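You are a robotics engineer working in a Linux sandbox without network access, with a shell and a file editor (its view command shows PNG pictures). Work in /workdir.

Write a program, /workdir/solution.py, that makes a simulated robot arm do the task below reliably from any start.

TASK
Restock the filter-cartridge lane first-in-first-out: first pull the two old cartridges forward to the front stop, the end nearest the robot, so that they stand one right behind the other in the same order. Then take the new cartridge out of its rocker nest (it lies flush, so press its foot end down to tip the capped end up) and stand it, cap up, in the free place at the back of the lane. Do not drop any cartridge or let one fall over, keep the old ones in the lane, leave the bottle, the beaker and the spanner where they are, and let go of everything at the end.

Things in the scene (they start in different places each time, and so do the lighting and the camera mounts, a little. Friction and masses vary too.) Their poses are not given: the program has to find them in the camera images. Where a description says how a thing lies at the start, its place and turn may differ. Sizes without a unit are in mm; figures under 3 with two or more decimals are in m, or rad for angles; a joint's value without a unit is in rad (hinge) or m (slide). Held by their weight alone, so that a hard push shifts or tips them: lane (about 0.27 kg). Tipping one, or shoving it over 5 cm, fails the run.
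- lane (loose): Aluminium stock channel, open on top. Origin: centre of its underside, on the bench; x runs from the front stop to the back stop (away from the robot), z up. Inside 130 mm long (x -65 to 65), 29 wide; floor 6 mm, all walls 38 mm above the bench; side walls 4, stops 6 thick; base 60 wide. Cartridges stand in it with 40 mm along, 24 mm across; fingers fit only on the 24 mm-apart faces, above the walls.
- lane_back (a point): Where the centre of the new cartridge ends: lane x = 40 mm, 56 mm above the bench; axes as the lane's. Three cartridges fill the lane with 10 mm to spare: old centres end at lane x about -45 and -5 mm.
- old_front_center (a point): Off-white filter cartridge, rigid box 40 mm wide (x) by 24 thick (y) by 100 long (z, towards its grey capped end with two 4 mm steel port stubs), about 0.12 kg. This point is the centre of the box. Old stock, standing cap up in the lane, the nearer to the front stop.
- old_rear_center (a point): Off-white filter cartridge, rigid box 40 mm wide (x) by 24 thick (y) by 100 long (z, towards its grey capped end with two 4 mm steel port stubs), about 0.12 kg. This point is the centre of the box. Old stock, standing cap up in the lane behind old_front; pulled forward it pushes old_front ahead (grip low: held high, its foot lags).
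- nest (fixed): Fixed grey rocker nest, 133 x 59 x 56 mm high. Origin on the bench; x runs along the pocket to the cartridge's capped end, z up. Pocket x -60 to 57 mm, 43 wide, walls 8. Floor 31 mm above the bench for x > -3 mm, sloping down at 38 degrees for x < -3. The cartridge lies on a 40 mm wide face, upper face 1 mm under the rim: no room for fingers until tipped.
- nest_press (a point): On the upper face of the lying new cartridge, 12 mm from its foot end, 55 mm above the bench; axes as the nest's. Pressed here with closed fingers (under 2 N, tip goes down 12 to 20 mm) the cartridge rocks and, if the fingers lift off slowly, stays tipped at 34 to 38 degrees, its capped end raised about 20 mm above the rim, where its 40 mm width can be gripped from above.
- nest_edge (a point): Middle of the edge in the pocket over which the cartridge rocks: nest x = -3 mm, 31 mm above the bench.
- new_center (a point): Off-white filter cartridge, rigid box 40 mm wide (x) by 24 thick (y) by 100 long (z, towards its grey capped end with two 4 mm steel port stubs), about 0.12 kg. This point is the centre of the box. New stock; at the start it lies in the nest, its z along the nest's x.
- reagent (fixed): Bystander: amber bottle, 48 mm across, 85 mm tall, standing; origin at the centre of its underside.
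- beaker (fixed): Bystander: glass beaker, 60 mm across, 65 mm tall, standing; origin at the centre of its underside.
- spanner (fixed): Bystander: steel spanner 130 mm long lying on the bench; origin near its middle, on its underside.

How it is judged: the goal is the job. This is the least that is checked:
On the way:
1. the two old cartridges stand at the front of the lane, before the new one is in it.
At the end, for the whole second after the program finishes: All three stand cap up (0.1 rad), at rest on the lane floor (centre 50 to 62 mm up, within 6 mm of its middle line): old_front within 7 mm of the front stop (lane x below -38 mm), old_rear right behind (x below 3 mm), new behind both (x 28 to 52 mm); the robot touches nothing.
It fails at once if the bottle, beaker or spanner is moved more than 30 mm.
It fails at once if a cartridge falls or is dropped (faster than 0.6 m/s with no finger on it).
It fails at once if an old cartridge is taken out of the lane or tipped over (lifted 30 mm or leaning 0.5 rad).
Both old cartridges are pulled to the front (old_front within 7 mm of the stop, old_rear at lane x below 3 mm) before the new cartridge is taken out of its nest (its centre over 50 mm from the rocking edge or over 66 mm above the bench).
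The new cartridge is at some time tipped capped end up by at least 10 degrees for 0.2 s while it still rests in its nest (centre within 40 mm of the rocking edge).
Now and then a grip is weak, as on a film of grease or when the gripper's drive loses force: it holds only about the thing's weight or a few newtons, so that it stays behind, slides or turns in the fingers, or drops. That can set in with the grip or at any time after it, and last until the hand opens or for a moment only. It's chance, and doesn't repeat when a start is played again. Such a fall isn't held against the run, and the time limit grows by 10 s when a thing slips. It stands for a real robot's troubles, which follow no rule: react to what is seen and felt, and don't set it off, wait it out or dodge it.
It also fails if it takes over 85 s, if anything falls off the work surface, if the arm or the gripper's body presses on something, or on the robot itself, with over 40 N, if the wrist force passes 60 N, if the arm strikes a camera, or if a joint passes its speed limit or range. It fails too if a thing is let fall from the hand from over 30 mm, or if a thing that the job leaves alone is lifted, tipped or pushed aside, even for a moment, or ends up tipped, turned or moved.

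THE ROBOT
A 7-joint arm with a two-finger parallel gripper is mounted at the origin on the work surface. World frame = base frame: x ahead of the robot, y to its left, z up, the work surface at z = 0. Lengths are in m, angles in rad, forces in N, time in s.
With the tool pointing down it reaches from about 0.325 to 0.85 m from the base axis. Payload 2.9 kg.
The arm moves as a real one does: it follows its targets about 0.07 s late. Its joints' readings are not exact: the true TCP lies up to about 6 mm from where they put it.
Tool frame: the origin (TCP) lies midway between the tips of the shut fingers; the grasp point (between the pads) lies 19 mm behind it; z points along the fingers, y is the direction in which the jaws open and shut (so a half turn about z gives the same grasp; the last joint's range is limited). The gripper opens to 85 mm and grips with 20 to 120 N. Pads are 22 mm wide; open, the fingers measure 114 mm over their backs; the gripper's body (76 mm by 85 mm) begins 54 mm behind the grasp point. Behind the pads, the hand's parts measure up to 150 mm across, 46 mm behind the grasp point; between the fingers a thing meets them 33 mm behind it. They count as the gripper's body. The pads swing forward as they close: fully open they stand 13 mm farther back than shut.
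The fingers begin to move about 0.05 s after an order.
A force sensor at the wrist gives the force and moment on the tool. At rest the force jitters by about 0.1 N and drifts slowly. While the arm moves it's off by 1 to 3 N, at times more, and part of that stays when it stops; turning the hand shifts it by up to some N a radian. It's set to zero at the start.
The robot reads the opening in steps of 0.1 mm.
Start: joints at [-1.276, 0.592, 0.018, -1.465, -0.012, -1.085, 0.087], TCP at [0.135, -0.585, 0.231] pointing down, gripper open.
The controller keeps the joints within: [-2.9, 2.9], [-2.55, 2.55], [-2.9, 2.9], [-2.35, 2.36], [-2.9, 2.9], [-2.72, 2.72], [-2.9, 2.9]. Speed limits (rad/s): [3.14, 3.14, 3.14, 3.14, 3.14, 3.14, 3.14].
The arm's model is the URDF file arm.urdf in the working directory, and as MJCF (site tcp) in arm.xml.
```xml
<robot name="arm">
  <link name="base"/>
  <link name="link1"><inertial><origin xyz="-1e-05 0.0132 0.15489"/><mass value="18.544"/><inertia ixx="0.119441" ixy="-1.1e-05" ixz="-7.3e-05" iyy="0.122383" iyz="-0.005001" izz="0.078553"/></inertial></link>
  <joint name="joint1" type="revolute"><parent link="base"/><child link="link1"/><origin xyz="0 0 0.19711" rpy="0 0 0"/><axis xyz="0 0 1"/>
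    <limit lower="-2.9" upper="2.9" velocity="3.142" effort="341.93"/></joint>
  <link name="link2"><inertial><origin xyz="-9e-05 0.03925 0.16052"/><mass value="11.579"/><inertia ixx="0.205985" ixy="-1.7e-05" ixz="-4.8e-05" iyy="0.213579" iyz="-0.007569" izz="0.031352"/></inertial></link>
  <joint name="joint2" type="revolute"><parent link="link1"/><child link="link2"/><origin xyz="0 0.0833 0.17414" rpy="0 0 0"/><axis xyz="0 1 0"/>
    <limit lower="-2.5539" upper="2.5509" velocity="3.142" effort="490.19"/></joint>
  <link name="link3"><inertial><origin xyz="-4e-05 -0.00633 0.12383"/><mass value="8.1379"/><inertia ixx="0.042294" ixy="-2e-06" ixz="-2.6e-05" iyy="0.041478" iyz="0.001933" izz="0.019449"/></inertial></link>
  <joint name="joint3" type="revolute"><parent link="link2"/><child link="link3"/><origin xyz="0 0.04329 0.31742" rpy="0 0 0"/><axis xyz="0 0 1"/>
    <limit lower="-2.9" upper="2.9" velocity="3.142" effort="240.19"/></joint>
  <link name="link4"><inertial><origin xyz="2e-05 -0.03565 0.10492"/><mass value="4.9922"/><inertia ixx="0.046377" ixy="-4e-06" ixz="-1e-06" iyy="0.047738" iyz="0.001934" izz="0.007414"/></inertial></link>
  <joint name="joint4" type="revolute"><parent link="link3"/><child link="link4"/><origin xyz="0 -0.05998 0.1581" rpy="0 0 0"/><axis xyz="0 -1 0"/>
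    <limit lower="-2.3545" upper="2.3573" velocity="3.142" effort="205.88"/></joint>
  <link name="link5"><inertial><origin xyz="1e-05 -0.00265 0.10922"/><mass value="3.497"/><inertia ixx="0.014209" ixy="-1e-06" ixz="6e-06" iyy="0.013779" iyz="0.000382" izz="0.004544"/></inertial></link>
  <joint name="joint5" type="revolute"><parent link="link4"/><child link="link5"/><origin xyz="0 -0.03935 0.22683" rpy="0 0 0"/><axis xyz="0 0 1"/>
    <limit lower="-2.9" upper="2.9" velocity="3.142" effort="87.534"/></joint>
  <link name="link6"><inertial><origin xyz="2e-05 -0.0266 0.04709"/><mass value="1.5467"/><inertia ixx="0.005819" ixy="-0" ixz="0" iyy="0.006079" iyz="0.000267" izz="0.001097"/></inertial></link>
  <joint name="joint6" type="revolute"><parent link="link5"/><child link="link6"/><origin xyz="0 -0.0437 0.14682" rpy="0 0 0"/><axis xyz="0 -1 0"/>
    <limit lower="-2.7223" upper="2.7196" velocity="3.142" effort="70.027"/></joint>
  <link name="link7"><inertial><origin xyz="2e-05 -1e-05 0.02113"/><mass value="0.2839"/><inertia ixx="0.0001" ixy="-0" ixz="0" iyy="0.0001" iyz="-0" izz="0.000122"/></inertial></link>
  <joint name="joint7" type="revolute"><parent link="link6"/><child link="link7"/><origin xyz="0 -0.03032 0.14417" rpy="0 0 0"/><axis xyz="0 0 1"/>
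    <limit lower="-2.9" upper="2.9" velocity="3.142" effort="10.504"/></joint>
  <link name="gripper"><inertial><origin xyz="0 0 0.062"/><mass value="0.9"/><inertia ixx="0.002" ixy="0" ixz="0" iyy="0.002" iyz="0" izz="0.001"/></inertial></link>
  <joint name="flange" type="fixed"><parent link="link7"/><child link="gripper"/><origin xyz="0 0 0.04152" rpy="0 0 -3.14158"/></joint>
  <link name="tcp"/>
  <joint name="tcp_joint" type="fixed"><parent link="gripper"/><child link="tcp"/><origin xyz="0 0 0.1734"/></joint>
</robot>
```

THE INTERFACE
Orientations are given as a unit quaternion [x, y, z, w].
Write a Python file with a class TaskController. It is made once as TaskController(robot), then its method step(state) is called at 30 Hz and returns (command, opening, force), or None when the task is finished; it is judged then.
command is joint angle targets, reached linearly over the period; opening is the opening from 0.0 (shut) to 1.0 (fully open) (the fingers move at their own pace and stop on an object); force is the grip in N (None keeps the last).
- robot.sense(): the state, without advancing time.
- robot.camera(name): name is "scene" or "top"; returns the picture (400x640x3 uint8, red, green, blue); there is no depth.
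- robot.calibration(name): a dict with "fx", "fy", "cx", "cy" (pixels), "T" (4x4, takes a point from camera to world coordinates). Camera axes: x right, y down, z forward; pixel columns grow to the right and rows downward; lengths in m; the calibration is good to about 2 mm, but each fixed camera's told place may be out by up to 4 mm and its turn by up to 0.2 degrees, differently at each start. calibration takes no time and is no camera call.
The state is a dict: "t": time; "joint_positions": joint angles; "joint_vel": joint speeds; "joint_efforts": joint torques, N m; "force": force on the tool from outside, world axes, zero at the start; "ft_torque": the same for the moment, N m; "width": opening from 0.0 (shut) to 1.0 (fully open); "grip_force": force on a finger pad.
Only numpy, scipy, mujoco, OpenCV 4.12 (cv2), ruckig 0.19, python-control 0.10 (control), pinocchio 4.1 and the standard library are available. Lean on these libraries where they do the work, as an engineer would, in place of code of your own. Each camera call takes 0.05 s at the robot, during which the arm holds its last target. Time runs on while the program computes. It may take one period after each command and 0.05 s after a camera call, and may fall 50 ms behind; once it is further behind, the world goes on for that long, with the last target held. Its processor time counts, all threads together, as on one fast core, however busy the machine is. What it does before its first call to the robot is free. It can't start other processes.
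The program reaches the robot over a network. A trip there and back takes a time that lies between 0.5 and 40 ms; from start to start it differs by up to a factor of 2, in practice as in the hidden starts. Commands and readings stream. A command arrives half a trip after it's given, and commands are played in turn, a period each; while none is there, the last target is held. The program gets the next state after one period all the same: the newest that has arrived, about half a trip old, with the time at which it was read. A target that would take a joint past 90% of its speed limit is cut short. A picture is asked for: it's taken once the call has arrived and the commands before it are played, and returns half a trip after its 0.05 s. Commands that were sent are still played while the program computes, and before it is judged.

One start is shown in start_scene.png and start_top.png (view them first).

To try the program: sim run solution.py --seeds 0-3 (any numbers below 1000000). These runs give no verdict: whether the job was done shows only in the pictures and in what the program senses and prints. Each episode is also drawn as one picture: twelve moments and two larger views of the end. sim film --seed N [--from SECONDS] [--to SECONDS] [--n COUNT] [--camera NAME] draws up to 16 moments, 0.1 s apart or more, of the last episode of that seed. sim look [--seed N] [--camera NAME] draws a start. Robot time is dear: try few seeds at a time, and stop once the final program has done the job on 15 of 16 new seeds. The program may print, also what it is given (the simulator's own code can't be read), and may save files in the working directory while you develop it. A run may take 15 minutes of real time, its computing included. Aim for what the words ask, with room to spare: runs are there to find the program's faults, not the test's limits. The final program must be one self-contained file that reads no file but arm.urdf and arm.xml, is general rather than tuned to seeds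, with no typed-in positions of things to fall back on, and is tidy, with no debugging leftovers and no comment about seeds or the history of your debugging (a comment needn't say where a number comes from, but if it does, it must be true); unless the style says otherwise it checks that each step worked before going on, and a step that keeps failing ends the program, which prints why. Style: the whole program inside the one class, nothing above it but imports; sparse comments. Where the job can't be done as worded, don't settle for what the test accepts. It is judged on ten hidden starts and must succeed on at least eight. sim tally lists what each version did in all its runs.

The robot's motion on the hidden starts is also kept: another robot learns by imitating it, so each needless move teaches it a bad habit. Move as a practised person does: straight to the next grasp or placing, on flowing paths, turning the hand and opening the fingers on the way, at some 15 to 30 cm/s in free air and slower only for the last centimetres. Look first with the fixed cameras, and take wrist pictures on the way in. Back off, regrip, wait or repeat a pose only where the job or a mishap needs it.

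View /workdir/start_scene.png

View /workdir/start_top.png

```bash
cd /workdir; ls -la; cat arm.xml; sim --help; sim run --help; sim look --help; sim film --help; nproc; python -V
```

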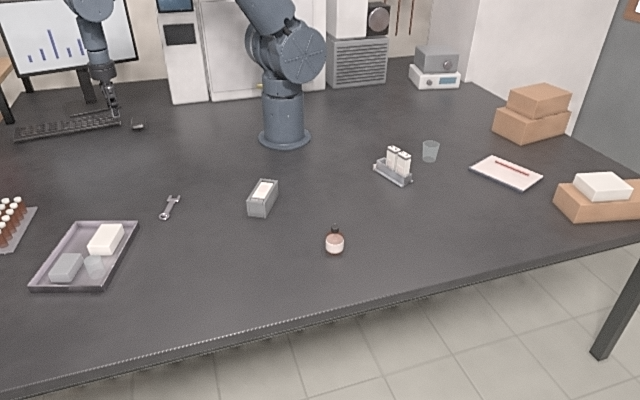

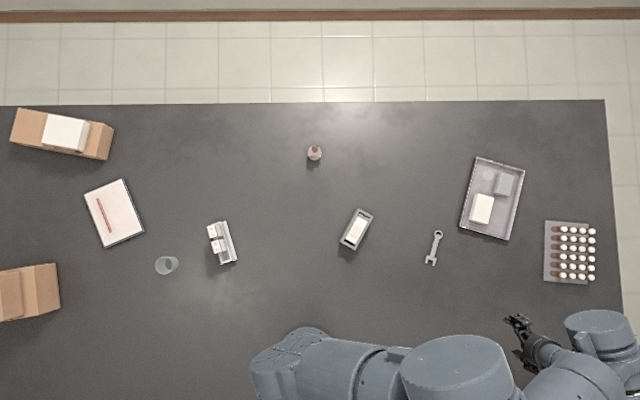

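```text
total 676
drwxr-xr-x  3 agent agent   4096 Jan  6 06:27 .
drwxr-xr-x 23 root  root    4096 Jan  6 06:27 ..
-rw-r--r--  1 agent agent   3506 Jan  1  1970 arm.urdf
-rw-r--r--  1 agent agent   2439 Jan  1  1970 arm.xml
drwxr-xr-x  2 agent agent   4096 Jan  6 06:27 pics
-rw-r--r--  1 agent agent 348682 Jan  1  1970 start_scene.png
-rw-r--r--  1 agent agent 315453 Jan  1  1970 start_top.png
<mujoco model="arm">
  <compiler angle="radian" eulerseq="XYZ"/>
  <worldbody>
    <body name="link1" pos="0 0 0.19711" euler="0 0 0">
      <joint name="joint1" axis="0 0 1" range="-2.9 2.9" armature="8.77"/>
      <inertial pos="-1e-05 0.0132 0.15489" mass="18.544" fullinertia="0.119441 0.122383 0.078553 -1.1e-05 -7.3e-05 -0.005001"/>
      <body name="link2" pos="0 0.0833 0.17414" euler="0 0 0">
        <joint name="joint2" axis="0 1 0" range="-2.5539 2.5509" armature="25.7"/>
        <inertial pos="-9e-05 0.03925 0.16052" mass="11.579" fullinertia="0.205985 0.213579 0.031352 -1.7e-05 -4.8e-05 -0.007569"/>
        <body name="link3" pos="0 0.04329 0.31742" euler="0 0 0">
          <joint name="joint3" axis="0 0 1" range="-2.9 2.9" armature="4.81"/>
          <inertial pos="-4e-05 -0.00633 0.12383" mass="8.1379" fullinertia="0.042294 0.041478 0.019449 -2e-06 -2.6e-05 0.001933"/>
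          <body name="link4" pos="0 -0.05998 0.1581" euler="0 0 0">
            <joint name="joint4" axis="0 -1 0" range="-2.3545 2.3573" armature="4.63"/>
            <inertial pos="2e-05 -0.03565 0.10492" mass="4.9922" fullinertia="0.046377 0.047738 0.007414 -4e-06 -1e-06 0.001934"/>
            <body name="link5" pos="0 -0.03935 0.22683" euler="0 0 0">
              <joint name="joint5" axis="0 0 1" range="-2.9 2.9" armature="0.949"/>
              <inertial pos="1e-05 -0.00265 0.10922" mass="3.497" fullinertia="0.014209 0.013779 0.004544 -1e-06 6e-06 0.000382"/>
              <body name="link6" pos="0 -0.0437 0.14682" euler="0 0 0">
                <joint name="joint6" axis="0 -1 0" range="-2.7223 2.7196" armature="0.903"/>
                <inertial pos="2e-05 -0.0266 0.04709" mass="1.5467" fullinertia="0.005819 0.006079 0.001097 -0 0 0.000267"/>
                <body name="link7" pos="0 -0.03032 0.14417" euler="0 0 0">
                  <joint name="joint7" axis="0 0 1" range="-2.9 2.9" armature="0.0408"/>
                  <inertial pos="2e-05 -1e-05 0.02113" mass="0.2839" fullinertia="0.0001 0.0001 0.000122 -0 0 -0"/>
                  <body name="gripper" pos="0 0 0.04152" euler="0 0 -3.14158">
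                    <inertial pos="0 0 0.062" mass="0.9" diaginertia="0.002 0.002 0.001"/>
                    <site name="tcp" pos="0 0 0.1734"/>
                  </body>
                </body>
              </body>
            </body>
          </body>
        </body>
      </body>
    </body>
  </worldbody>
</mujoco>usage: sim [-h] {run,look,film,tally} ...

positional arguments:
  {run,look,film,tally}

options:
  -h, --help            show this help message and exit
usage: sim run [-h] [--seeds SEEDS] [--film] program

positional arguments:
  program

options:
  -h, --help     show this help message and exit
  --seeds SEEDS
  --film
usage: sim look [-h] [--seed SEED] [--camera CAMERA]

options:
  -h, --help       show this help message and exit
  --seed SEED
  --camera CAMERA
usage: sim film [-h] [--seed SEED] [--from START] [--to STOP] [--n N]
                [--camera CAMERA]

options:
  -h, --help       show this help message and exit
  --seed SEED
  --from START
  --to STOP
  --n N
  --camera CAMERA
4
Python 3.13.15
```

```bash
cd /workdir; mkdir -p data dev; cat > dev/grab.py <<'E'
import numpy as np, pickle, os, time
class TaskController:
    def __init__(s, robot):
        s.r=robot
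        d={}
        for n in ("scene","top"):
            d[n]=[robot.camera(n) for _ in range(3)]
            d[n+"_cal"]=robot.calibration(n)
        d["state"]=robot.sense()
        print(d["state"], d["scene_cal"], d["top_cal"], os.getcwd(), [a for a in dir(robot) if a[0]!='_'])
        pickle.dump(d,open("data/g_%d.pkl"%int(time.time()*1000),"wb"))
    def step(s,state):
        return None
E
time sim run dev/grab.py --seeds 0-1; ls data pics
```

```text
seed 0: ran (1.72 s)
  peaks (forces smoothed over 0.04 s; joint_speed as a share of its limit): {'wrist_N': 0.32, 'joint_speed': 0.0}
  printed:
    {'t': 0.4167, 'joint_positions': array([-1.27648688,  0.60177985,  0.01988234, -1.46454556, -0.0105185 ,
           -1.08488608,  0.08719691]), 'joint_vel': array([ 0.0020793 , -0.00082832,  0.00168552, -0.00098723,  0.00189748,
            0.00020114, -0.00067424]), 'joint_efforts': array([-2.82060831e-01, -8.22253851e+01, -7.14575788e+00,  3.96124836e+01,
           -1.72954226e+00, -9.81996568e-02,  2.90898113e-02]), 'force': array([-0.36638405, -0.33892294,  0.07782518]), 'ft_torque': array([-0.01184793,  0.01808581, -0.00469955]), 'grip_force': 0.0, 'width': 1.000117096018735} {'fx': 438.0819517227776, 'fy': 438.0819517227776, 'cx': 321.3597723623842, 'cy': 197.85959278726386, 'T': array([[ 0.31672812,  0.53272375, -0.78478577,  1.59335309],
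           [ 0.94850747, -0.17430224,  0.26448497, -0.36556726],
           [ 0.0041075 , -0.828145  , -0.56049888,  0.79875139],
           [ 0.        ,  0.        ,  0.        ,  1.        ]])} {'fx': 336.6361672716769, 'fy': 336.6361672716769, 'cx': 314.2120733110561, 'cy': 202.21165169068448, 'T': array([[-0.00591837, -0.99395129,  0.10966223,  0.44207967],
           [-0.9999802 ,  0.00564801, -0.00277586, -0.02864886],
           [ 0.00213969, -0.10967649, -0.99396503,  1.19726658],
           [ 0.        ,  0.        ,  0.        ,  1.        ]])} /workdir ['Unreachable', 'calibration', 'camera', 'sense']
seed 1: ran (1.76 s)
  peaks (forces smoothed over 0.04 s; joint_speed as a share of its limit): {'wrist_N': 0.32, 'joint_speed': 0.0}
  printed:
    {'t': 0.45, 'joint_positions': array([-1.27638582,  0.60179709,  0.01994646, -1.46455357, -0.01050778,
           -1.08488403,  0.08719174]), 'joint_vel': array([ 0.00432167,  0.00071122,  0.00205668, -0.00095135,  0.0003778 ,
            0.00079855, -0.00022159]), 'joint_efforts': array([-2.60223552e-01, -8.21762819e+01, -7.16485773e+00,  3.95854676e+01,
           -1.76908576e+00, -8.65315398e-02, -3.50070771e-03]), 'force': array([-0.01772435,  0.154601  ,  0.24102474]), 'ft_torque': array([-0.01057046, -0.00303808,  0.01018882]), 'grip_force': 0.0, 'width': 1.000117096018735} {'fx': 438.0819517227776, 'fy': 438.0819517227776, 'cx': 321.3597723623842, 'cy': 197.85959278726386, 'T': array([[ 0.33864507,  0.51005721, -0.79067134,  1.59528128],
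           [ 0.94088221, -0.17664013,  0.28903103, -0.38756522],
           [ 0.00775807, -0.84180753, -0.53972206,  0.76229224],
           [ 0.        ,  0.        ,  0.        ,  1.        ]])} {'fx': 336.6361672716769, 'fy': 336.6361672716769, 'cx': 314.2120733110561, 'cy': 202.21165169068448, 'T': array([[-2.01301845e-02, -9.92714242e-01,  1.18799029e-01,
             4.27047201e-01],
           [-9.99795704e-01,  2.02043074e-02, -5.80545216e-04,
            -1.88312840e-02],
           [-1.82393659e-03, -1.18786445e-01, -9.92918151e-01,
             1.21991397e+00],
           [ 0.00000000e+00,  0.00000000e+00,  0.00000000e+00,
             1.00000000e+00]])} /workdir ['Unreachable', 'calibration', 'camera', 'sense']
2 run
data:
g_1799216843241.pkl
g_1799216843286.pkl

pics:

real	0m3.156s
user	0m0.025s
sys	0m0.009s
```

```bash
cd /workdir; rm data/*; sed -i 's/print(d\["state"\].*/pass/' dev/grab.py; for i in $(seq 0 11); do sim run dev/grab.py --seeds $i >/dev/null; mv data/g_*.pkl data/s$i.pkl; done; ls data pics
cat > dev/crop.py <<'E'
import pickle,cv2,numpy as np
for n in ("top","scene"):
    ims=[pickle.load(open(f"data/s{i}.pkl","rb"))[n][0][:,:,::-1] for i in range(12)]
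    cv2.imwrite(f"pics/all_{n}.png",np.vstack([np.hstack(ims[r*3:r*3+3]) for r in range(4)]))
d=pickle.load(open("data/s0.pkl","rb"))
print(np.std(d["top"][0].astype(float)-d["top"][1]), np.std(d["scene"][0].astype(float)-d["scene"][1]))
E
python dev/crop.py
```

View /workdir/pics/all_top.png

View /workdir/pics/all_scene.png

```text
data:
s0.pkl
s1.pkl
s10.pkl
s11.pkl
s2.pkl
s3.pkl
s4.pkl
s5.pkl
s6.pkl
s7.pkl
s8.pkl
s9.pkl

pics:
2.5535144707474484 3.044977904444669
```

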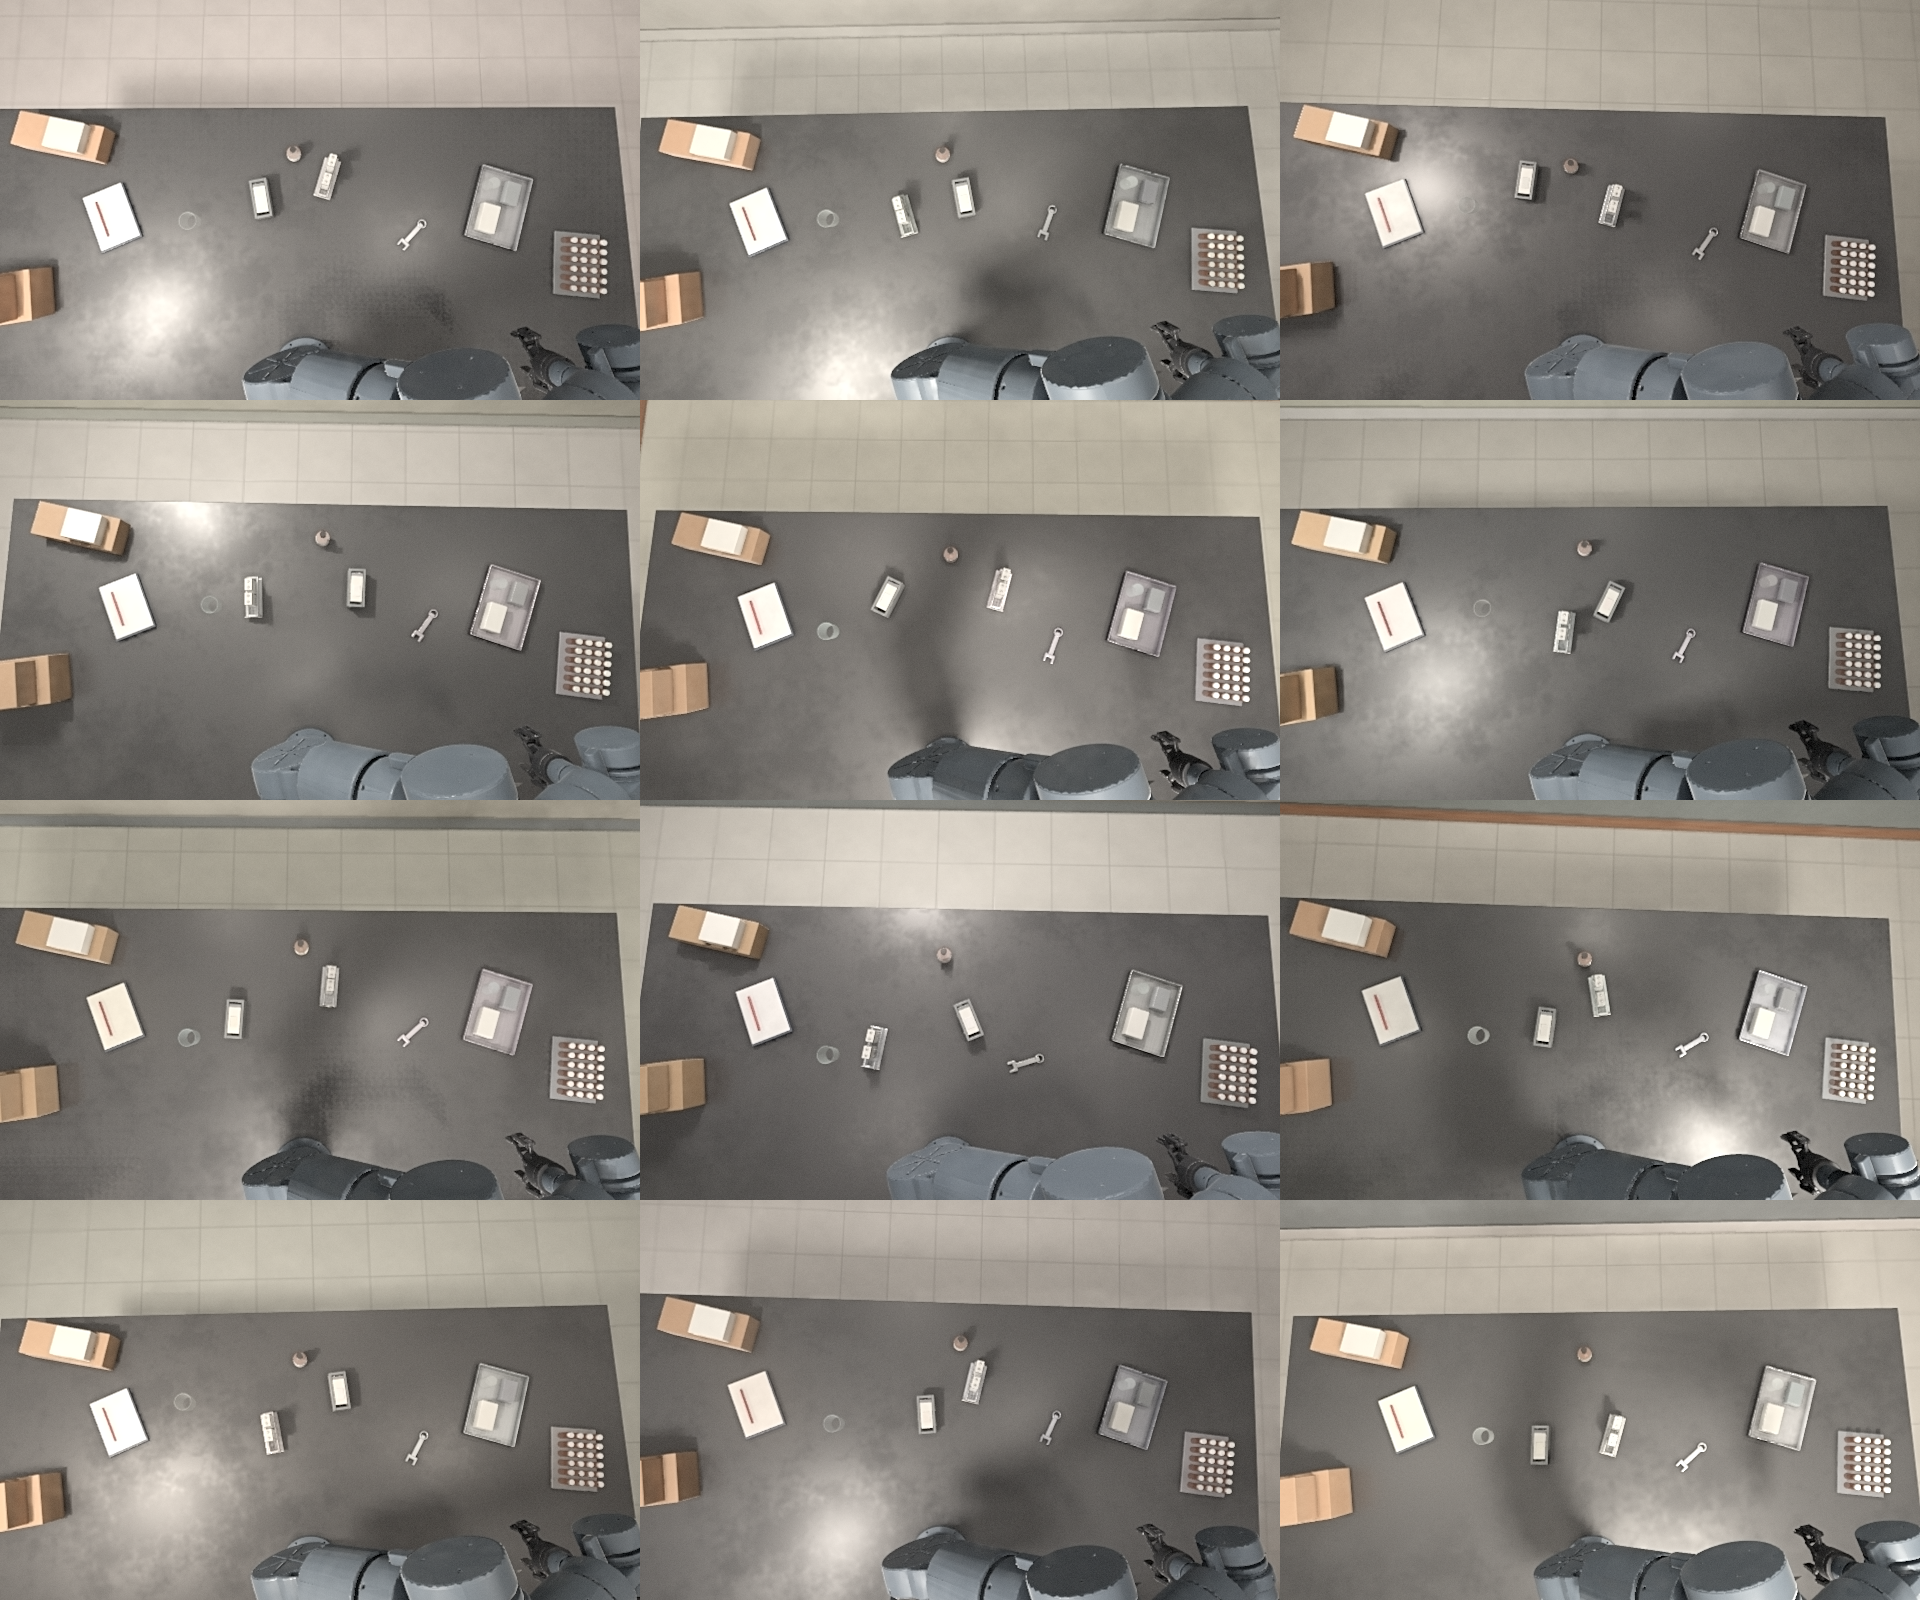

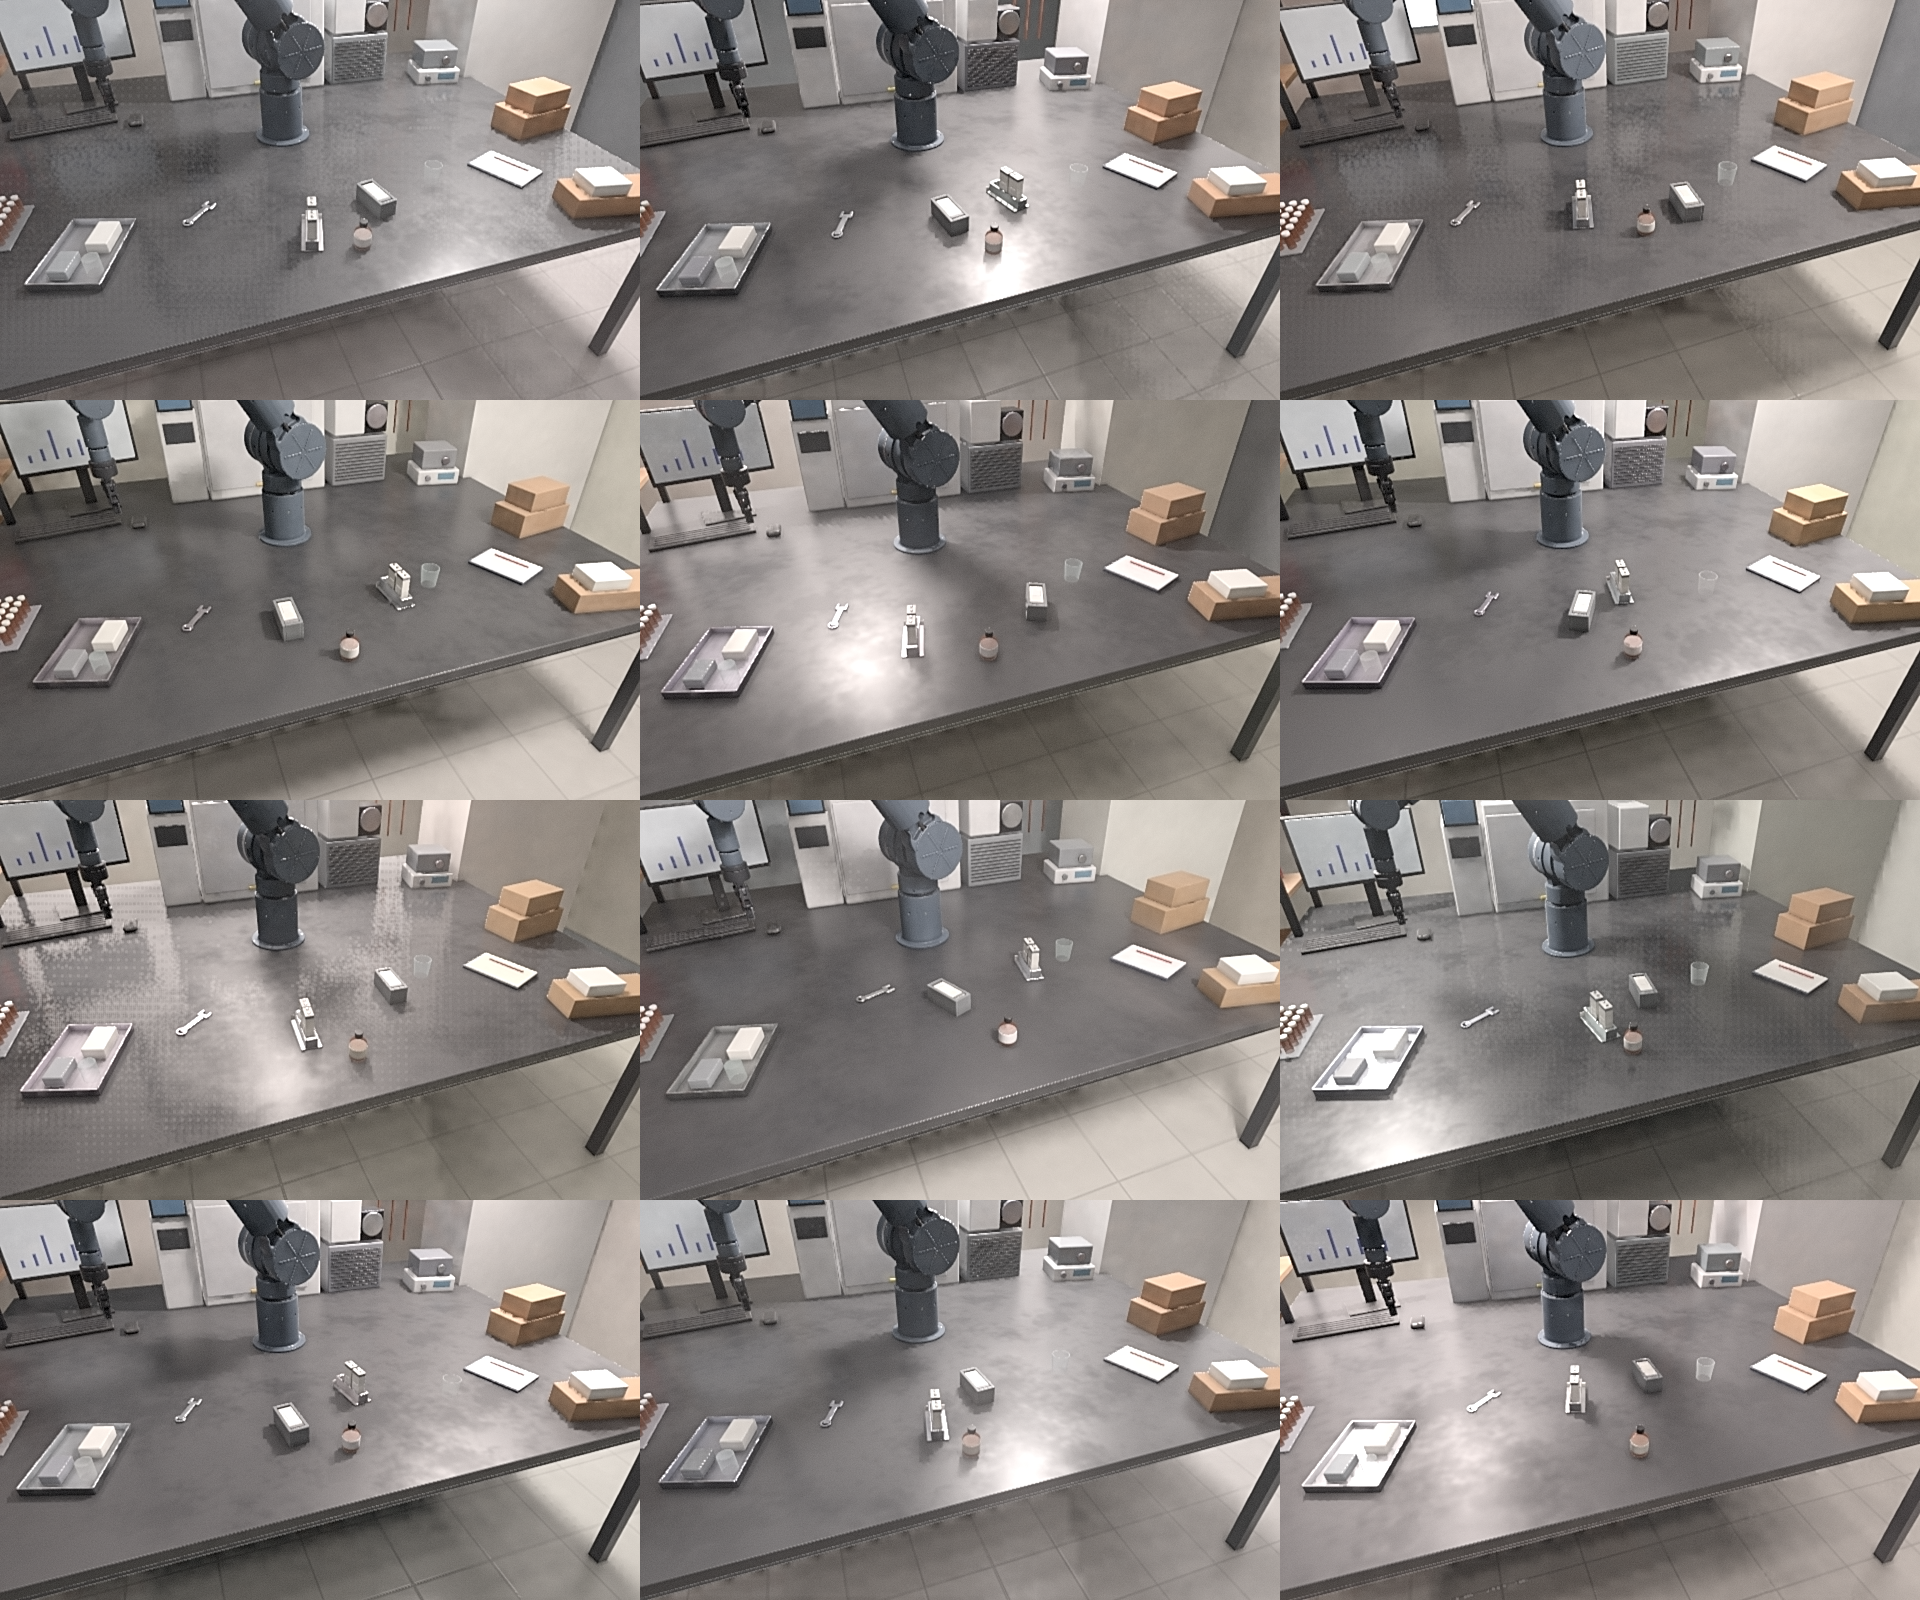

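```bash
cd /workdir; cat > dev/zoom.py <<'E'
import pickle,cv2,numpy as np
L=[(327,177),(265,216),(331,205),(253,197),(360,190),(284,232),(329,186),(234,248),(319,196),(272,232),(335,182),(332,235)]
N=[(261,198),(323,197),(247,180),(356,188),(248,196),(329,201),(234,218),(328,220),(264,227),(340,191),(286,214),(260,245)]
def back(c,uv,z):
    T=c["T"];d=T[:3,:3]@np.array([(uv[0]-c["cx"])/c["fx"],(uv[1]-c["cy"])/c["fy"],1]);return T[:3,3]+d*(z-T[2,3])/d[2]
def proj(c,p):
    q=c["T"][:3,:3].T@(p-c["T"][:3,3]);return np.array([c["fx"]*q[0]/q[2]+c["cx"],c["fy"]*q[1]/q[2]+c["cy"]])
if __name__=="__main__":
  for nm,P in (("lane",L),("nest",N)):
    t=[]
    for i in range(12):
        d=pickle.load(open(f"data/s{i}.pkl","rb"))
        p=back(d["top_cal"],P[i],.05);print(nm,i,p.round(3))
        for n in("top","scene"):
            u,v=proj(d[n+"_cal"],p).round().astype(int)
            im=np.mean(d[n],0).astype(np.uint8)[v-32:v+32,u-26:u+26,::-1]
            t.append(cv2.resize(im,None,fx=6,fy=6,interpolation=cv2.INTER_CUBIC))
    cv2.imwrite(f"pics/z_{nm}.png",np.vstack([np.hstack(t[r*6:r*6+6]) for r in range(4)]))
E
python dev/zoom.py
```

View /workdir/pics/z_lane.png

View /workdir/pics/z_nest.png

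```text
lane 0 [ 0.656 -0.077  0.05 ]
lane 1 [0.522 0.153 0.05 ]
lane 2 [ 0.562 -0.09   0.05 ]
lane 3 [0.563 0.211 0.05 ]
lane 4 [ 0.617 -0.174  0.05 ]
lane 5 [0.457 0.077 0.05 ]
lane 6 [ 0.63  -0.084  0.05 ]
lane 7 [0.4   0.261 0.05 ]
lane 8 [ 0.588 -0.054  0.05 ]
lane 9 [0.474 0.124 0.05 ]
lane 10 [ 0.619 -0.107  0.05 ]
lane 11 [ 0.451 -0.072  0.05 ]
nest 0 [0.584 0.151 0.05 ]
nest 1 [ 0.585 -0.051  0.05 ]
nest 2 [0.645 0.207 0.05 ]
nest 3 [ 0.602 -0.15   0.05 ]
nest 4 [0.591 0.221 0.05 ]
nest 5 [ 0.562 -0.08   0.05 ]
nest 6 [0.514 0.243 0.05 ]
nest 7 [ 0.504 -0.057  0.05 ]
nest 8 [0.476 0.133 0.05 ]
nest 9 [ 0.612 -0.117  0.05 ]
nest 10 [0.502 0.062 0.05 ]
nest 11 [0.418 0.18  0.05 ]
```

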